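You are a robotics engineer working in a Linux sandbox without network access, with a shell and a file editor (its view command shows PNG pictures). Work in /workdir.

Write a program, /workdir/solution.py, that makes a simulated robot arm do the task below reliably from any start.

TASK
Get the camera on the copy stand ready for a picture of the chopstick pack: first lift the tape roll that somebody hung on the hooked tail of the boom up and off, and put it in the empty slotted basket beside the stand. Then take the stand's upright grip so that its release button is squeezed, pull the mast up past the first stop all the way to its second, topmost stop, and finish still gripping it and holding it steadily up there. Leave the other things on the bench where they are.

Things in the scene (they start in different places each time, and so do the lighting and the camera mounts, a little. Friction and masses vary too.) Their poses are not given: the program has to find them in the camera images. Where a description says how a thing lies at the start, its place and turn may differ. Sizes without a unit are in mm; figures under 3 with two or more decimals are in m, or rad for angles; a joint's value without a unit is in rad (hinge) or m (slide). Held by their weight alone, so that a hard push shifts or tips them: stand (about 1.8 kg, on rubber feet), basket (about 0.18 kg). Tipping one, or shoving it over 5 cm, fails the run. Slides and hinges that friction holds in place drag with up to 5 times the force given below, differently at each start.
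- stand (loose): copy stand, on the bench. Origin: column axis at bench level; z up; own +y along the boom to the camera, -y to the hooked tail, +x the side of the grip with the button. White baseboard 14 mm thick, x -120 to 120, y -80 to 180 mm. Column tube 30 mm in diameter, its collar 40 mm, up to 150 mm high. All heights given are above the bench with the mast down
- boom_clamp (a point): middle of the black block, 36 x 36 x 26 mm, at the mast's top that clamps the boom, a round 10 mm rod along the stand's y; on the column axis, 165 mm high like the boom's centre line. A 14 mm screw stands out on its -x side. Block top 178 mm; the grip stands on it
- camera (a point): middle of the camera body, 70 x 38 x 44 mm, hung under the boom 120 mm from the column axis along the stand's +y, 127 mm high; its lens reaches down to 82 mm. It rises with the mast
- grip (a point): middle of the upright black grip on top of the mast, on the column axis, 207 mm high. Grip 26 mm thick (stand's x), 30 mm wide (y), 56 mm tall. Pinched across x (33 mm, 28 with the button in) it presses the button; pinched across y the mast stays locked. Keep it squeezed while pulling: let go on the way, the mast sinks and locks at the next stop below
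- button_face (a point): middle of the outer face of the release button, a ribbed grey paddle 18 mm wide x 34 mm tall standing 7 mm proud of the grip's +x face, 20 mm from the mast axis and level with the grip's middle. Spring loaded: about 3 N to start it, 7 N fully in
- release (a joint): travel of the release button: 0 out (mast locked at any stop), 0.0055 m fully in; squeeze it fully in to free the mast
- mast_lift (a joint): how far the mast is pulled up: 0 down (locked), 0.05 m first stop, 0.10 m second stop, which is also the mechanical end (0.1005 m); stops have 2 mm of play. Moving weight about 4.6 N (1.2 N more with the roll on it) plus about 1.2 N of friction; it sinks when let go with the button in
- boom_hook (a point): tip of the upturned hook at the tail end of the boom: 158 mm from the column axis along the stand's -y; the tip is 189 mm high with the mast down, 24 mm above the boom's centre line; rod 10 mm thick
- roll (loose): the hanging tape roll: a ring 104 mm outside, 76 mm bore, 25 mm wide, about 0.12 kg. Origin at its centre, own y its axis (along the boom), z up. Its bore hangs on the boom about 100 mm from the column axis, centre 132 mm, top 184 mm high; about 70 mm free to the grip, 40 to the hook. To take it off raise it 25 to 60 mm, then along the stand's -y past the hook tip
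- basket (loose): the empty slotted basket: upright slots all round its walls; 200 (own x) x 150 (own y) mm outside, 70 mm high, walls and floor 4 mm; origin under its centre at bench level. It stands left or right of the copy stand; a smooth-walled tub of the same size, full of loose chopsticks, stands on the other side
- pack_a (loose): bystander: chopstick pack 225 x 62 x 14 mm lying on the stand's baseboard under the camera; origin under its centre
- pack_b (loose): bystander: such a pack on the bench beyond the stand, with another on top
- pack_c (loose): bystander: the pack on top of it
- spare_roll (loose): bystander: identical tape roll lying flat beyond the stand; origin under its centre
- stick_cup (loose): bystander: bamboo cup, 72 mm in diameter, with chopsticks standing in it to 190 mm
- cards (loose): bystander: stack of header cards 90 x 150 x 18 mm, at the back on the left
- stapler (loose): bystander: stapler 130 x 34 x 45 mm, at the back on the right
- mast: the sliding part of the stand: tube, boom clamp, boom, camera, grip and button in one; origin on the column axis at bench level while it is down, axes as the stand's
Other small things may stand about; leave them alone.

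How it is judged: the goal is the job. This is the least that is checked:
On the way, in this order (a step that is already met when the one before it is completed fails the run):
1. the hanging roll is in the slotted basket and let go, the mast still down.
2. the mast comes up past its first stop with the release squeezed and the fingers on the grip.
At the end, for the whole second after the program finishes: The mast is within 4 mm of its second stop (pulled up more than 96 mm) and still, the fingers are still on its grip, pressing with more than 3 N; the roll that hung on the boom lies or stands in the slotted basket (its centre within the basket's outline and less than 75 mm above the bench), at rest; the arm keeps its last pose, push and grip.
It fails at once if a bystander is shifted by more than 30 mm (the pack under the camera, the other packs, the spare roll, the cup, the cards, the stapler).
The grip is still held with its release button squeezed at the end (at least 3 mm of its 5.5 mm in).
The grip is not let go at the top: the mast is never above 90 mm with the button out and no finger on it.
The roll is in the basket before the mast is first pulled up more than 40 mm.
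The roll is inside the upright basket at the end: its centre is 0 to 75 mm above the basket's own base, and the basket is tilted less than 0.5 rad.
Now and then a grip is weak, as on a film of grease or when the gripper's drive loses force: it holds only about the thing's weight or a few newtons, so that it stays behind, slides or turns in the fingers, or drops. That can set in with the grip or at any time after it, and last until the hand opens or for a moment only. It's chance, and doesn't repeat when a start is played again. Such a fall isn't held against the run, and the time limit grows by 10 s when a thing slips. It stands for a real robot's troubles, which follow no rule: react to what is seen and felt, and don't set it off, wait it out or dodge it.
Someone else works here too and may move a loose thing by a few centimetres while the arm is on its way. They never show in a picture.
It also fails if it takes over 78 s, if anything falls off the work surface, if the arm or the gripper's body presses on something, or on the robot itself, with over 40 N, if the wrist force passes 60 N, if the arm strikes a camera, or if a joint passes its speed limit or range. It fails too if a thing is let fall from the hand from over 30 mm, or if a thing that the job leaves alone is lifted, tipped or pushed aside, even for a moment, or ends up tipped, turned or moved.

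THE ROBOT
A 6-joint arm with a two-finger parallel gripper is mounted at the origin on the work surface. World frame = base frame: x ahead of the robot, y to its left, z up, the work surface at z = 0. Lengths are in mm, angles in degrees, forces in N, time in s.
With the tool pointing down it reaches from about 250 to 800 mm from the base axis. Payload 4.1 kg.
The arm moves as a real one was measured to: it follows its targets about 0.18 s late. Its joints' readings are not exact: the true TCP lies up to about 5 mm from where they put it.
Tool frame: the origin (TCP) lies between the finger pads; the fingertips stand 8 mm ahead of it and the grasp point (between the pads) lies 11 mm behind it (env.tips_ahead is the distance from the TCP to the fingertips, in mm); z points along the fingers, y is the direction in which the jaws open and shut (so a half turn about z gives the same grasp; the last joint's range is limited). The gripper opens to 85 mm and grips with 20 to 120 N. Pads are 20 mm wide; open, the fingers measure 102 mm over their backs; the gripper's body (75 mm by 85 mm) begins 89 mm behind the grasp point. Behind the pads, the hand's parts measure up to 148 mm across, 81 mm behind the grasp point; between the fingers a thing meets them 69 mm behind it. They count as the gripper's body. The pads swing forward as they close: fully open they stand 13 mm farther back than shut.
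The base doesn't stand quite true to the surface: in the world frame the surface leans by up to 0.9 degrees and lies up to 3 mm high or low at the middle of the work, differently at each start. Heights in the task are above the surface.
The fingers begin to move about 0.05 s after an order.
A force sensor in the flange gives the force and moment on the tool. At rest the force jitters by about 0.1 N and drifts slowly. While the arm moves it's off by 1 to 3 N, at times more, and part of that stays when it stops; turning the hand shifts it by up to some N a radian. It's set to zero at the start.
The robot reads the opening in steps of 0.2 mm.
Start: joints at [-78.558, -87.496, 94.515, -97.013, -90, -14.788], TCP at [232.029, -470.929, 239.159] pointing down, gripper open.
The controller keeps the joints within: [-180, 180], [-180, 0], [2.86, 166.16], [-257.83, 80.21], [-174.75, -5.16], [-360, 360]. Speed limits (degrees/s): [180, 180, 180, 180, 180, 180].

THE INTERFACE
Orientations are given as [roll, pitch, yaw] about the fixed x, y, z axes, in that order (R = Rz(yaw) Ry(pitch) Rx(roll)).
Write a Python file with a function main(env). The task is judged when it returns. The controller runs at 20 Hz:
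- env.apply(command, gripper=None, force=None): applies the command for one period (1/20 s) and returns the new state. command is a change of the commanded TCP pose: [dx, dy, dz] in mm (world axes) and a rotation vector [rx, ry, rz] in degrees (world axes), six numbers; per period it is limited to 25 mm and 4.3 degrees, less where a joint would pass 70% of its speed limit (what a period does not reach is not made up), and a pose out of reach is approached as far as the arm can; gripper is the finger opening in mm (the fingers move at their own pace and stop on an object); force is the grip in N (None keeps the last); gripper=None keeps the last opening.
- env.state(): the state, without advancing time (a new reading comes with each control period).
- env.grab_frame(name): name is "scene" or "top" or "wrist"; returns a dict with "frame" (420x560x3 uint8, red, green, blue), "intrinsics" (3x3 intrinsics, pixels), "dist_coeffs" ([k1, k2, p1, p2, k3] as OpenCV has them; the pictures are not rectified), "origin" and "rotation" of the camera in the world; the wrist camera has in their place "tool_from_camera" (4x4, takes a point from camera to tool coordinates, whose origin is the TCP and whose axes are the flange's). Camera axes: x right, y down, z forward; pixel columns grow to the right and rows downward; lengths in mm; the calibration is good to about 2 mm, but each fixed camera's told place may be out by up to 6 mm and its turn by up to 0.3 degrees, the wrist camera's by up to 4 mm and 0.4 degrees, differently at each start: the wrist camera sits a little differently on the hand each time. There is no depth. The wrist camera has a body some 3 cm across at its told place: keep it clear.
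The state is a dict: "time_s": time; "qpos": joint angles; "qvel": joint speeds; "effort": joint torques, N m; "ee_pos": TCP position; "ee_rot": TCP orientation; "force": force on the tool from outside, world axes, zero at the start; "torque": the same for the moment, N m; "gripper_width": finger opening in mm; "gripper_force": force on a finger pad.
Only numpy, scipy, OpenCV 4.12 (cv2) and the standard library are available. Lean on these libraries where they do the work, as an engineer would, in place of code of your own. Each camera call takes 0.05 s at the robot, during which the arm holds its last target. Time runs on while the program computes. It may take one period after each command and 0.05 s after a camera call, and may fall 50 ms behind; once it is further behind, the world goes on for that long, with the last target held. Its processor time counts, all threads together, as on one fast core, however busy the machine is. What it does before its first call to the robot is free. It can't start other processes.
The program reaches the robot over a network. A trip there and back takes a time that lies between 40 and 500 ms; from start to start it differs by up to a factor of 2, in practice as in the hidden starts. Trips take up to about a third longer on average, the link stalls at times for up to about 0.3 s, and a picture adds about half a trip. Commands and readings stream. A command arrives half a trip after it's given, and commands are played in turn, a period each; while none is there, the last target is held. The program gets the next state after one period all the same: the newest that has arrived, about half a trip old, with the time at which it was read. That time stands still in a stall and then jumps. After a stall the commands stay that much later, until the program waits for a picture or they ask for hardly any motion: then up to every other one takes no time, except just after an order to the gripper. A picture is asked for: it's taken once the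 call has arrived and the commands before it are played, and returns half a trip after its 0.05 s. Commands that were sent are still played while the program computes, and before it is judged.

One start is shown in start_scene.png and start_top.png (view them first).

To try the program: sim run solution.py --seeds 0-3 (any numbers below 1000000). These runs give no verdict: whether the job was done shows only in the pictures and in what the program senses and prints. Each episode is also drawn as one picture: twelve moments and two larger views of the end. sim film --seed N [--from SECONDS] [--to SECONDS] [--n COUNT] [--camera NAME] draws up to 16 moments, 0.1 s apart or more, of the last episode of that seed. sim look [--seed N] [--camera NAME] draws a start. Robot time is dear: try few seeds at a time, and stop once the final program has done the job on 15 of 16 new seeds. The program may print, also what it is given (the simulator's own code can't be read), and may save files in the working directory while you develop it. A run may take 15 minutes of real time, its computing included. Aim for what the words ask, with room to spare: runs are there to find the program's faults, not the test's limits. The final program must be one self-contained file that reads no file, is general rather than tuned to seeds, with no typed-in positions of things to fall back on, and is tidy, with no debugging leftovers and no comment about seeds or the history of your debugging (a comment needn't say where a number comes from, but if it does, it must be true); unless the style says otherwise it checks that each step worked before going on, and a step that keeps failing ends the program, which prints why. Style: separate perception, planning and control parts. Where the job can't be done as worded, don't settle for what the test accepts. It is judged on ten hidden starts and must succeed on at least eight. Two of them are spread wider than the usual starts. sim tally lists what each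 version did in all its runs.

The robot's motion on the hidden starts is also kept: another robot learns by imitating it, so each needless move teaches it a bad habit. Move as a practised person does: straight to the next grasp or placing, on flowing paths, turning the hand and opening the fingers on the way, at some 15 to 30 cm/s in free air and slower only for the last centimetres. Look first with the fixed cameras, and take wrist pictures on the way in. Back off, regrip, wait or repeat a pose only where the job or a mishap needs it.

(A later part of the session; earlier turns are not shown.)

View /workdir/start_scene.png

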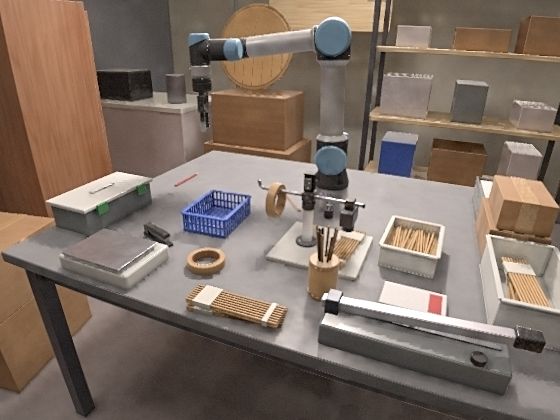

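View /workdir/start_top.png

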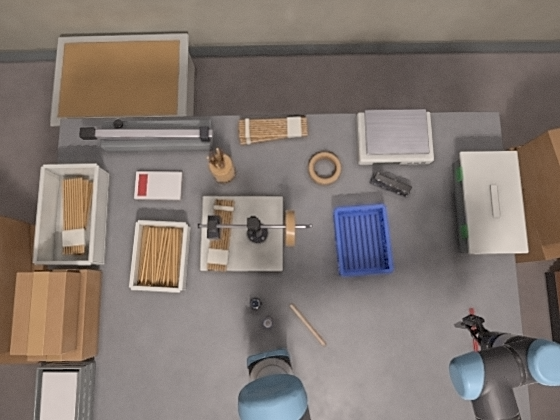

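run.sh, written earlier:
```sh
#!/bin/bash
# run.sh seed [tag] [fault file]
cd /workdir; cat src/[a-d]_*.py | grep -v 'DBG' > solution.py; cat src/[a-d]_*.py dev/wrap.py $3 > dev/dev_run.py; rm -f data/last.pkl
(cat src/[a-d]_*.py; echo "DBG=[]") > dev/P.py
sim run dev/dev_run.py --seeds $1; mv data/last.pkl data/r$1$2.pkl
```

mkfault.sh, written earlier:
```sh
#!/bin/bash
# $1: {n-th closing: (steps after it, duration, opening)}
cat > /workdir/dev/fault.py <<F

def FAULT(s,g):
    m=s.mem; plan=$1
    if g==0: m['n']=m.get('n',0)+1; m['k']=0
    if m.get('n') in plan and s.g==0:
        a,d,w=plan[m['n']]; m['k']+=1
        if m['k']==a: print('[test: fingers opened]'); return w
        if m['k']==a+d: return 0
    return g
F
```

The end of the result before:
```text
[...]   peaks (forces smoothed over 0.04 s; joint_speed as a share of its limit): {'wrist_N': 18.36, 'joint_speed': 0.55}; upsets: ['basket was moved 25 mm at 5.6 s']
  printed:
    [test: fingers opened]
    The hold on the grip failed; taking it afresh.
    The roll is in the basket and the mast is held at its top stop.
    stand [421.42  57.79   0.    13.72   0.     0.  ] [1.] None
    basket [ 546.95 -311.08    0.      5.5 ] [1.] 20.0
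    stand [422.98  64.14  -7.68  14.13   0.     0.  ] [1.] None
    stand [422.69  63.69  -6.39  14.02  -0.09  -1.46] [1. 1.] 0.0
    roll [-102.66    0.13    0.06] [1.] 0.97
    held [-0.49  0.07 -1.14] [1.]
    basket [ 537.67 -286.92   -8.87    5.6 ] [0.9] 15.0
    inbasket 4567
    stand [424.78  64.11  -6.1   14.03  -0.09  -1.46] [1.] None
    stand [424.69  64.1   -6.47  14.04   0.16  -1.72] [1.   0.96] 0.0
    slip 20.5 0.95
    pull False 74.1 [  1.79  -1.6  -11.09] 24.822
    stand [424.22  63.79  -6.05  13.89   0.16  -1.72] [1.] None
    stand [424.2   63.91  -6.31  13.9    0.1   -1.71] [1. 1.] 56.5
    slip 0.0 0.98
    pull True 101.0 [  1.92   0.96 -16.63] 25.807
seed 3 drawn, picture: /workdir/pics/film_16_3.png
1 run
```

```bash
cd /workdir; PYTHONPATH=dev python3 - <<'E'
from ed import edit
edit('d_ctrl',"(24.7, 28.3)","(24.0, 28.3)",
("            if self.arm.width < BUTTON_IN_WIDTH[0]:","        rest = min"),'''            if self.arm.width < BUTTON_IN_WIDTH[0] or (slip or 0) > OFF_BUTTON:
                return False, max(gripped_at, lift - (OFF_BUTTON if slip is None else 0))
            if slip is None or slip > 12:
                break
''',"STRETCH = 2.5","OFF_BUTTON = 32.0  # a slip this long takes the pads to the end of the button\nSTRETCH = 2.5")
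E
dev/mkfault.sh '{1:(27,5,36)}'; dev/run.sh 111 f dev/fault.py; python3 dev/shots.py 111f 4; cp m1.png m2.png; dev/mkfault.sh '{1:(44,5,36)}'; dev/run.sh 6 f dev/fault.py;  python3 dev/shots.py 6f 7
```

View /workdir/m2.png

```text
seed 111: ran (14.74 s, 2.12 s of it while the program computed)
  peaks (forces smoothed over 0.04 s; joint_speed as a share of its limit): {'wrist_N': 3.28, 'joint_speed': 0.39}
  printed:
    [test: fingers opened]
    The roll slipped out of the fingers.
    The roll isn't seen in the basket; looking for it.
    Stopped: the roll is nowhere to be seen.
    stand [ 468.62 -144.55    0.     11.      0.      0.  ] [1.] None
    basket [513.65 444.29   0.    -1.63] [0.99] 20.0
    stand [ 471.98 -137.64    0.63   11.98    0.      0.  ] [1.] None
    stand [ 471.9  -138.13    1.54   11.86   -1.18   -0.63] [1. 1.] 0.0
    roll [-97.33  -0.73   0.07] [0.99] 0.92
    spot [ 480. -180.   50.] 65.0
    basket [513.12 444.44   0.    -1.52] [0.99] 20.0
    fallen [(array([ 407.13, -389.88,   59.2 ,  -11.81,   91.9 ]), 0.66), (array([ 412.36, -391.51,   56.95,   27.26,   85.29]), 0.72), (array([ 404.2 , -390.54,   58.55,  -13.79,   93.81]), 0.65)]
    spot [ 480. -180.   50.] 45.0
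    basket [513.08 444.39   0.    -1.55] [0.99] 20.0
    fallen [(array([ 407.2 , -391.41,   57.33,   -7.69,   92.15]), 0.64), (array([ 408.6 , -390.62,   57.96,   -6.84,   90.32]), 0.64), (array([ 406.52, -390.35,   57.72,   -8.56,   93.38]), 0.64)]
    spot [ 450. -160.   50.] 20.0
    basket [513.44 444.38   0.    -1.57] [0.99] 20.0
    fallen [(array([ 405.26, -390.65,   58.1 ,  -11.58,   95.33]), 0.62), (array([ 404.88, -391.19,   58.98,  -11.92,   94.66]), 0.62), (array([ 405.86, -369.05,   59.88,   -4.72,   92.27]), 0.68)]
    spot [ 480. -170.   50.] 45.0
    basket [513.21 444.39   0.    -1.65] [0.99] 20.0
    fallen [(array([ 405.62, -390.54,   59.58,   -9.97,   93.26]), 0.64), (array([ 403.6 , -380.73,   57.45,  -25.76,   88.25]), 0.71), (array([ 404.41, -389.91,   59.15,   -9.66,   95.33]), 0.64)]
seed 111 drawn, picture: /workdir/pics/film_17_111.png
1 run
seed 6: stopped at 17.67 s: the force at the wrist passed 60 N (17.67 s, 0.71 s of it while the program computed)
  peaks (forces smoothed over 0.04 s; joint_speed as a share of its limit): {'wrist_N': 62.45, 'joint_speed': 0.41}
  printed:
    [test: fingers opened]
    The roll slipped out of the fingers.
    The roll isn't seen in the basket; looking for it.
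    stand [579.51  50.     0.    24.05   0.     0.  ] [1.] None
    basket [358.7  310.49   0.     3.82] [1.] 20.0
    stand [584.21  53.24   2.21  24.34   0.     0.  ] [1.] None
    stand [584.3   53.36   1.96  24.37  -0.37   0.37] [1.   0.98] 0.0
    roll [-100.01   -0.01   -1.09] [1.] 0.97
    spot [460.  40.  15.] 5523.0
    spot [460.  40.  15.] 5757.0
    basket [358.69 309.3    0.     3.36] [0.63] 13.0
    fallen [(array([476.36,  36.14,  28.48,  -0.23,  -0.67]), 0.09), (array([475.95,  35.85,  29.79,   0.53,  -1.16]), 0.09), (array([476.51,  36.1 ,  30.27,  -1.81, -12.56]), 0.11)]
    held [-1.77  2.72 -3.66] [0.89]
    held [ -5.66   3.21 -24.22] [0.45]
    held [-1.78  2.72 -3.68] [0.89]
    held [ -5.67   3.22 -24.23] [0.45]
    basket [365.41 316.1   -8.59   3.66] [0.82] 13.0
seed 6 drawn, picture: /workdir/pics/film_18_6.png
1 run
```

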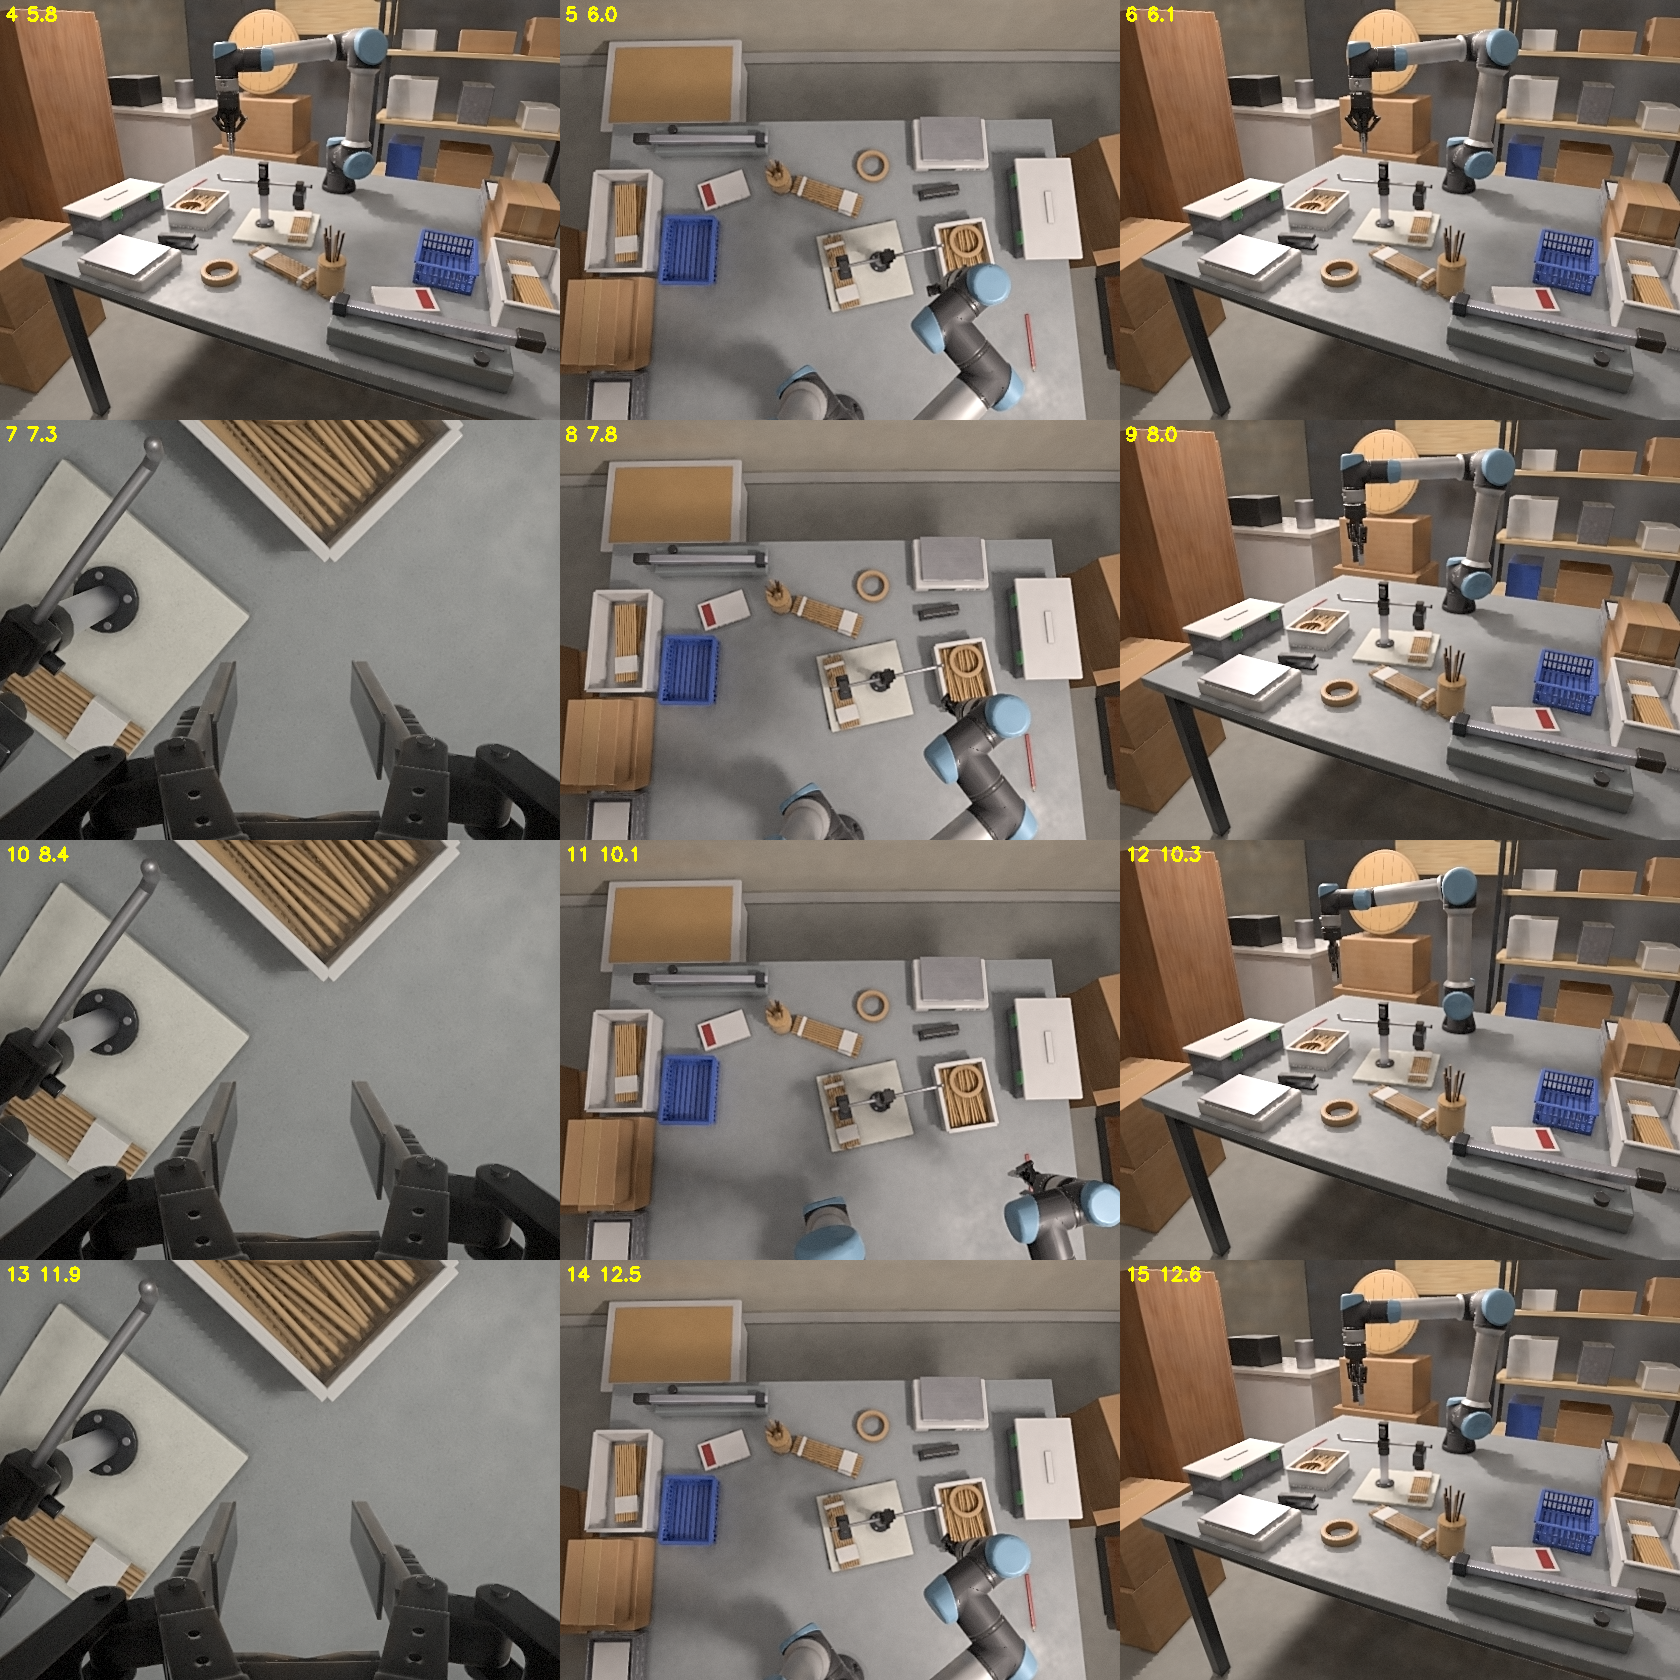

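```bash
cd /workdir; python3 dev/log.py 6f -1 99; cat > dev/t10.py <<'E'
import sys; sys.path.insert(0,'dev')
from P import *
from viz import *
import pickle
np.set_printoptions(precision=2,suppress=True,linewidth=160,legacy='1.25')
ims=[]
for n,i in (('6f',10),('5',4),('7f',6),('3g',4),('0',4),('1f',15),('2',4)):
    d=pickle.load(open(f'data/r{n}.pkl','rb')); S=d['shots']; e=wrist_mount_error(S[2][1],85.5); t=fixed_view(S[0][1]); w=wrist_view(*S[3][1:],e); s,_=find_mast(w,refind_board(w,find_stand(t)),0)
    w=wrist_view(*S[i][1:],e); b=refind_basket(w,find_basket(t)); print(n,b.pose,'plane',round(bench_height(s,b.origin),1),'stand',s.pose[2].round(1))
    ims.append(draw(S[i][1],w,[b.world(BASKET_RIM)],1.6))
grid(ims[:4],2,'m1.png')
E
python3 dev/t10.py
```

View /workdir/m1.png

```text
[('top', 0.17), ('scene', 0.51), ('wrist', 0.72), ('wrist', 3.84), ('scene', 7.94), ('top', 8.17), ('scene', 8.39), ('top', 8.62), ('scene', 8.82), ('wrist', 10.18), ('wrist', 16.26)]
16.59 [384.5 301.  116.2  74.7] [-6.3 -4.9 25.4] F [-8.1 -8.8 -1.2] T [-2.7  1.8 -4.2] 0 12.0 38
16.64 [386.7 302.7 104.8  74.7] [-8.2 -6.4 35.7] F [-7.7 -9.8 -0.3] T [-2.8  1.9 -4.1] 0 12.0 38
16.70 [387.8 303.5  94.1  74.7] [-8.4 -6.6 43.6] F [-8.  -9.4 -0.3] T [-3.   1.9 -4.1] 0 12.0 38
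16.75 [387.9 303.7  85.5  74.7] [-7.6 -6.  48.1] F [-7.8 -9.4 -0.6] T [-3.   2.1 -4.4] 0 12.0 38
16.79 [387.9 303.7  78.1  74.7] [-6.3 -5.  50.8] F [-8.2 -8.9  0. ] T [-3.   2.  -4.3] 0 12.0 38
16.85 [387.9 303.7  70.7  74.7] [-4.2 -3.5 49.4] F [-7.4 -7.1  1.2] T [-2.7  1.4 -4.2] 0 12.0 38
16.90 [387.9 303.7  63.4  74.7] [-2.7 -2.3 47.9] F [-7.5 -7.4  0.8] T [-2.3  1.2 -4.2] 0 12.0 38
16.94 [387.9 303.7  56.   74.7] [-1.8 -1.5 47.6] F [-8.  -8.6  0.5] T [-2.3  1.2 -4.1] 0 12.0 38
17.00 [387.9 303.7  48.7  74.7] [-0.9 -0.8 44.8] F [-8.9 -9.6 -2.2] T [-2.5  1.2 -4.2] 0 12.0 38
17.04 [387.9 303.7  41.3  74.7] [-0.5 -0.5 45.3] F [ -9.1 -10.2  -2. ] T [-2.5  1.4 -4.3] 0 12.0 38
17.05 [387.9 303.7  34.   74.7] [-0.4 -0.5 51.3] F [-8.9 -9.6 -1.2] T [-2.4  1.4 -4. ] 0 12.0 38
17.05 [387.9 303.7  26.8  74.7] [-0.4 -0.5 58.4] F [-8.9 -9.6 -1.2] T [-2.4  1.4 -4. ] 0 12.0 38
17.05 [387.9 303.7  21.4  74.7] [-0.4 -0.5 63.8] F [-8.9 -9.6 -1.2] T [-2.4  1.4 -4. ] 0 12.0 38
17.25 [387.9 303.7  18.7  74.7] [ 0.  -0.  36.4] F [-8.5 -8.1 -1.8] T [-2.5  1.5 -4.2] 0 12.0 38
17.30 [387.9 303.7  17.1  74.7] [-0.1 -0.1 32.7] F [-9.2 -8.  -2.1] T [-2.5  1.6 -4.2] 0 12.0 38
17.34 [387.9 303.7  17.1  74.7] [-0.1 -0.1 29.4] F [-9.  -7.7 -1.3] T [-2.5  1.5 -4. ] 0 12.0 38
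17.40 [387.9 303.7  17.1  74.7] [ 0.1  0.  24.7] F [-8.5 -6.9 -0.5] T [-2.7  1.4 -4.2] 0 12.0 38
17.44 [387.9 303.7  17.1  74.7] [ 0.2  0.1 20.6] F [-8.5 -8.1 -1.3] T [-2.7  1.5 -4.2] 0 12.0 38
17.50 [387.9 303.7  17.1  74.7] [ 0.1  0.  14.4] F [-6.7 -7.5 -1.4] T [-2.6  1.4 -4.1] 0 12.0 38
17.55 [387.9 303.7  17.1  74.7] [-0.  -0.   9.8] F [-7.4 -8.2 -2.3] T [-2.5  1.7 -4.2] 0 12.0 38
17.59 [387.9 303.7  17.1  74.7] [-0.1 -0.1  6.7] F [-16.4 -14.3  43.7] T [-20.1  23.5  -3.9] 0 12.2 44
6f [365.42 316.09  -8.53   3.65   0.     0.  ] plane 1.7 stand 2.0
5 [ 438.24 -381.52  -10.15   -2.78    0.      0.  ] plane -5.2 stand -4.7
7f [ 433.4  -271.9    -6.93    1.05    0.      0.  ] plane -2.9 stand -1.3
3g [ 537.68 -286.92   -8.87    5.6     0.      0.  ] plane -2.9 stand -6.4
0 [427.66 375.4    3.03  -3.36   0.     0.  ] plane 1.6 stand 2.1
1f [ 542.48 -455.52   -0.26   -1.54    0.      0.  ] plane 4.6 stand -0.6
2 [440.   369.66  -0.91   1.5    0.     0.  ] plane -3.0 stand -2.0
```

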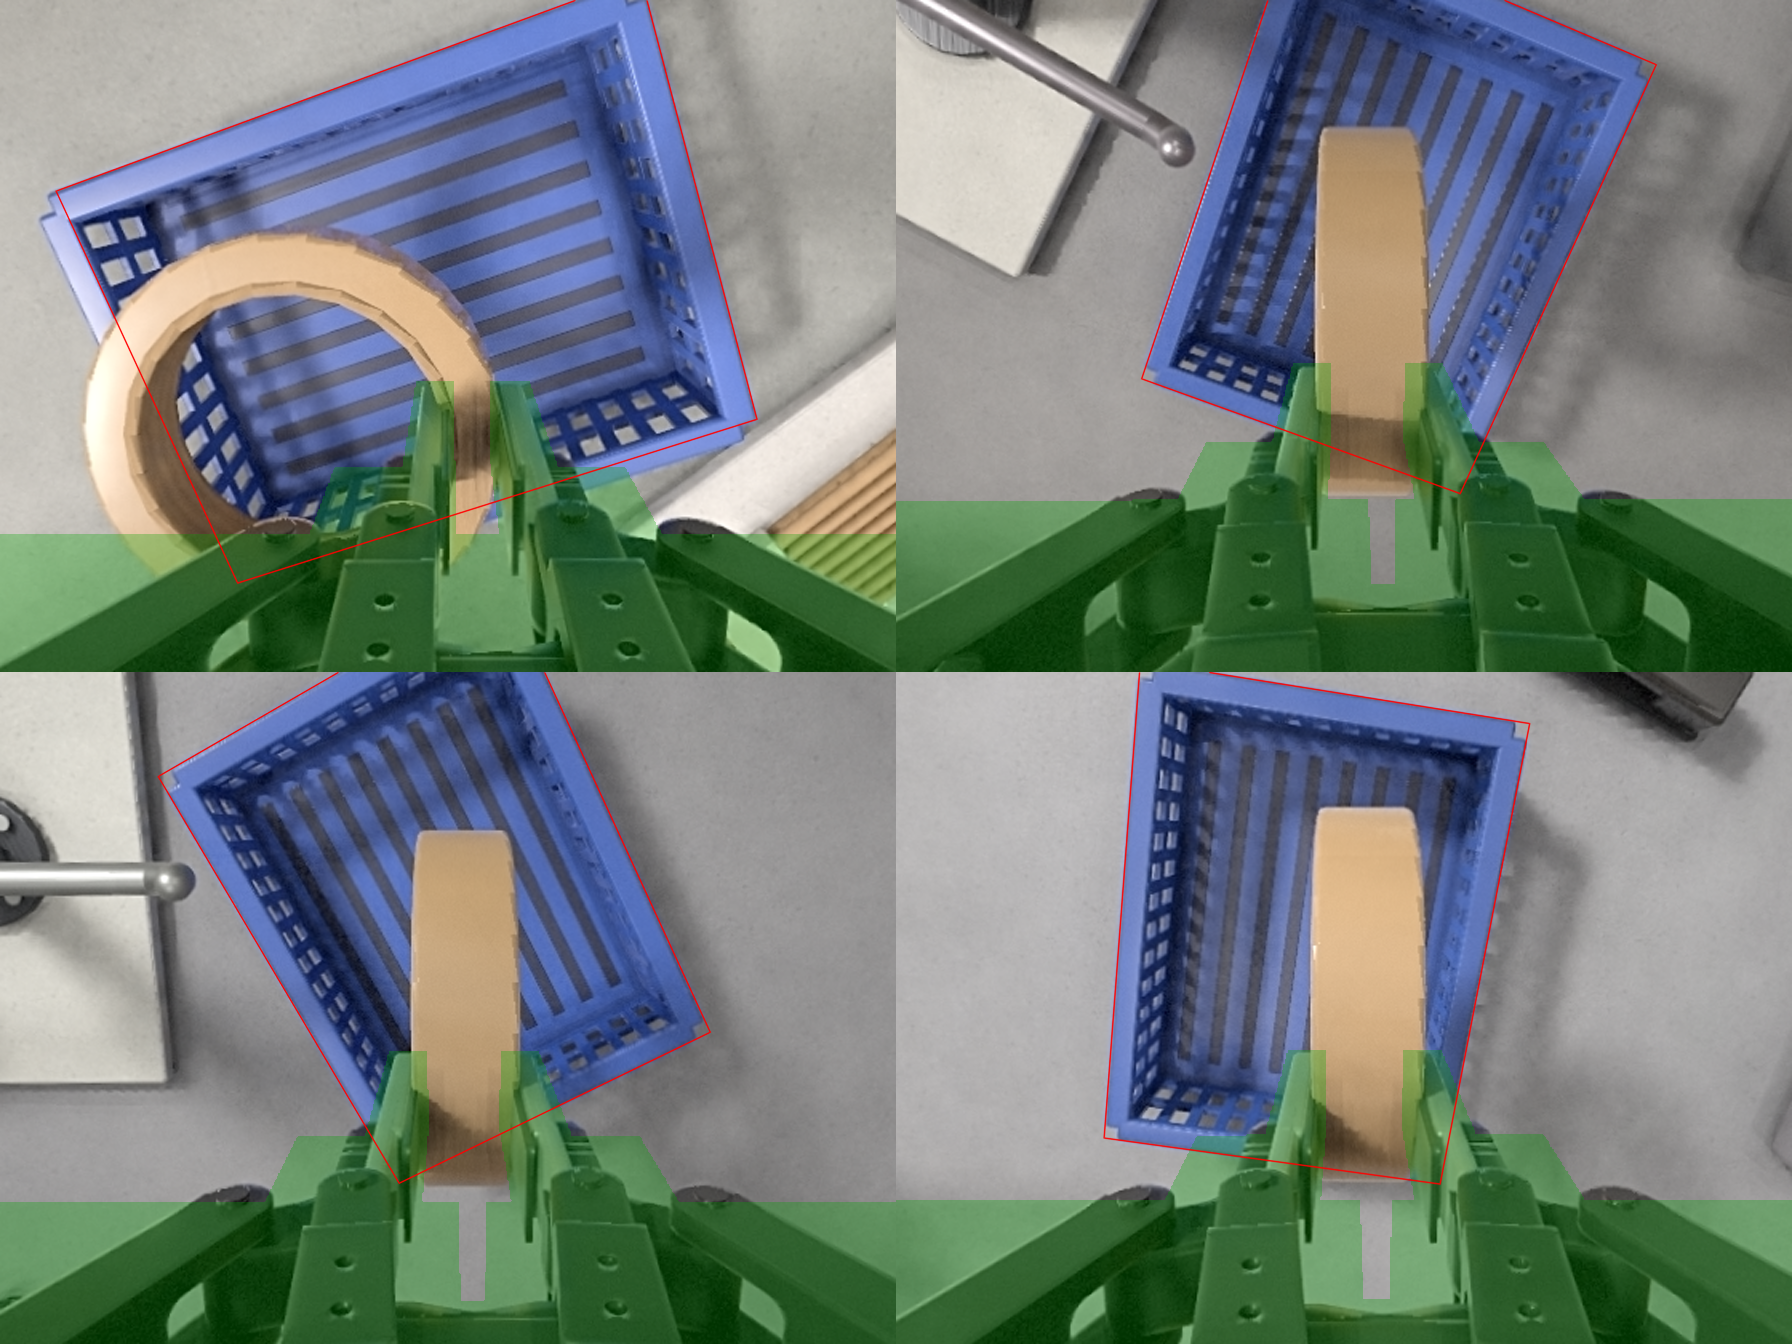

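```bash
cd /workdir; PYTHONPATH=dev python3 - <<'E'
from ed import edit
edit('b_perc',"= 0.18, 0.25","= 0.18, 0.2",
"blue = np.float32(view.blue > BLUE_LEVEL) * view.clear","blue = np.clip(view.blue / (1.5 * BLUE_LEVEL), 0, 1)",
"return sample(blue, view.project(origins","return sample(blue * view.clear, view.project(origins",
"{0: 150 * np.clip(view.blue, 0, 2 * BLUE_LEVEL)},\n                                lambda","{0: 60 * blue}, lambda",
"beyond = rim * (1.16, 1.22, 1)","beyond = rim * (1.14, 1.19, 1)","> 0.3 * len(rim)","> 0.25 * len(rim)",
("def fresh_tan","def roll_shows_in"),'''def fresh_tan(view, earlier):
    """Mask of what is tan in a fixed camera's picture and looked different in its earlier one."""
    was_tan = cv2.dilate(np.uint8(earlier.tan > 0.8 * TAN_LEVEL), np.ones((3, 3), np.uint8)) > 0
    now, then = (cv2.GaussianBlur(v.grey, (0, 0), 0.7) / (cv2.GaussianBlur(v.grey, (0, 0), 3) + 20)
                 for v in (view, earlier))
    return (view.tan > TAN_LEVEL) & (~was_tan | (np.abs(now - then) > 0.12))


''',
"def spot_fallen_roll(views, earlier_views):","def spot_fallen_roll(views, earlier_views, searched):",
'''in the fixed cameras, or None."""''','''in the fixed cameras, or None.

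    Places already searched in vain are left out.
    """''',
"    DBG.append(('spot'","    for place in searched:\n        area[np.linalg.norm((places - place)[:, :2], axis=1) < 2 * ROLL_RADIUS] = 0\n    DBG.append(('spot'",
"nearest visible edge or coloured thing in","nearest outline of a thing in",
"    bare = np.uint8((edges == 0) & (top.tan < TAN_LEVEL) & (top.blue < BLUE_LEVEL))\n",
"""    tan = np.uint8(top.tan > TAN_LEVEL)
    tan_border = cv2.morphologyEx(tan, cv2.MORPH_GRADIENT, np.ones((3, 3), np.uint8))
    bare = np.uint8(((edges == 0) | (tan > 0)) & (tan_border == 0) & (top.blue < BLUE_LEVEL))
""")
edit('c_plan',"that rests the held roll on the basket's floor, clear of walls and hook.\"\"\"","""that puts the held roll on the basket's floor, clear of walls and hook.

    It stops a few mm short: the arm is too stiff and too late to be stopped by touch.
    \"\"\"""",
"    poses = np.c_[centres + UP * (2 - rims[:, 2].min())","    centres[:, 2] = np.maximum(centres[:, 2], bench_height(stand, basket.origin))\n    poses = np.c_[centres + UP * (4 - body[:, 2].min())",
"    rims = roll_rims(held, count=20)\n","    body = load_points(held)\n","[:, :2]\n    body = load_points(held)\n","[:, :2]\n",
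"    poses[:, 2] = np.maximum(poses[:, 2], bench_height(stand, roll.centre) + 15)\n",
"""    over_board = box_distance(stand.local(poses[:, :3])[:, :2], BOARD_TOP[:, :2]) < opening / 2 + 10
    lowest = bench_height(stand, roll.centre) + 15 + over_board * BOARD_TOP[0, 2]
    shallow = np.maximum(lowest - poses[:, 2], 0)
    poses[:, 2] += shallow
""",
"body[body[:, 2] < 0], poses","box((-10, 10), np.linspace(-1, 1, 7) * (opening / 2 + 8), (0,)), poses",
"- 0.03 * np.abs(poses[:, 3] - yaw)","- shallow - 0.03 * np.abs(poses[:, 3] - yaw)",
'''def plan_descent(goal, straight):''','''def plan_descent(goal, straight, last_speed=STEADY):''',
"FAST, 15), Leg(goal, STEADY)]","FAST, 15), Leg(raised(goal, 25)), Leg(goal, last_speed)]",
"and cover the last part straight and slower","cover the last part straight, and end slower")
edit('d_ctrl',"                basket = refind_basket(view, self.basket)","                view.clear[roll_silhouette(view, roll_in_world(held, Frame(self.arm.target)))] = 0\n                basket = refind_basket(view, self.basket)",
"def spot_roll(self):","def spot_roll(self, searched):","self.first_views.values())","self.first_views.values(), searched)",
"self.spot_roll()","self.spot_roll(searched)","        for attempt in range(ATTEMPTS):\n            if attempt == 2","        searched = []\n        for attempt in range(ATTEMPTS):\n            if attempt == 2",
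"                return roll\n","                return roll\n            searched.append(place)\n",
"grasp, opening, straight = plan_hanging_grasp(roll, self.stand), ROLL_OPENING, 50","grasp, opening = plan_hanging_grasp(roll, self.stand), ROLL_OPENING\n            legs = plan_descent(grasp, 50)",
"straight = self.arm.target[2] - grasp[2]","legs = plan_descent(grasp, self.arm.target[2] - grasp[2], SLOW)","plan_descent(grasp, straight)","legs",
"[Leg(raised(place, 85), FAST, 15), Leg(place, SLOW)]","plan_descent(place, 85, SLOW)")
E
(cat src/[a-d]_*.py; echo "DBG=[]") > dev/P.py; sed -i 's/; b=refind_basket/; w.clear[w.tan>.18]=0; b=refind_basket/' dev/t10.py; python3 dev/t10.py; python3 dev/t5.py;  dev/mkfault.sh '{1:(27,5,36)}'; dev/run.sh 111 f dev/fault.py; python3 dev/shots.py 111f 7
```

View /workdir/m1.png

```text
6f [361.98 314.37   3.72   3.72   0.     0.  ] plane 1.7 stand 2.0
5 [ 438.27 -381.1    -8.38   -2.87    0.      0.  ] plane -5.2 stand -4.7
7f [ 433.25 -272.03   -5.58    1.08    0.      0.  ] plane -2.9 stand -1.3
3g [ 537.79 -286.94   -8.      5.56    0.      0.  ] plane -2.9 stand -6.4
0 [427.78 375.22   3.75  -3.37   0.     0.  ] plane 1.6 stand 2.1
1f [ 542.56 -455.75    0.26   -1.58    0.      0.  ] plane 4.6 stand -0.6
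2 [439.89 369.64   0.02   1.44   0.     0.  ] plane -3.0 stand -2.0
0.99 0.96 11.0
seed 111: ran (24.2 s, 1.02 s of it while the program computed)
  peaks (forces smoothed over 0.04 s; joint_speed as a share of its limit): {'wrist_N': 14.2, 'joint_speed': 0.41}
  printed:
    [test: fingers opened]
    The roll slipped out of the fingers.
    The roll isn't seen in the basket; looking for it.
    The roll is in the basket and the mast is held at its top stop.
    stand [ 468.62 -144.55    0.     11.      0.      0.  ] [1.] None
    basket [512.96 443.79   0.    -1.66] [1.] 14.0
    stand [ 472.74 -137.52    0.8    11.99    0.      0.  ] [1.] None
    stand [ 472.68 -137.98    1.77   11.88   -1.17   -0.63] [1. 1.] 0.0
    roll [-97.34  -0.78   0.12] [0.99] 0.92
    spot [ 510. -410.   50.] 5280.0
    spot [ 510. -410.   50.] 5381.0
    basket [512.62 443.81   0.    -1.6 ] [0.99] 14.0
    fallen [(array([ 522.44, -403.37,   53.56,  -12.14,    6.14]), 0.26), (array([ 522.5 , -403.57,   53.42,  -14.89,   -0.92]), 0.25), (array([ 528.37, -445.02,   61.98,   84.21,   14.62]), 0.4)]
    held [-3.39 -0.05 -3.99] [0.89]
    held [-3.39 -0.03 -4.1 ] [0.89]
    held [-3.38 -0.04 -3.98] [0.89]
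    held [-3.39 -0.03 -4.08] [0.89]
    basket [513.2  453.88  -1.85  -1.23] [0.94] 14.0
    inbasket 4204
    stand [ 472.93 -139.8     2.2    11.76   -1.17   -0.63] [1.] None
    stand [ 472.97 -139.75    2.27   11.75   -0.99   -0.46] [1.   0.94] 0.0
    slip 0.25 0.99
    pull True 100.8 [  1.53  -0.27 -13.22] 26.003999999999998
seed 111 drawn, picture: /workdir/pics/film_19_111.png
1 run
```

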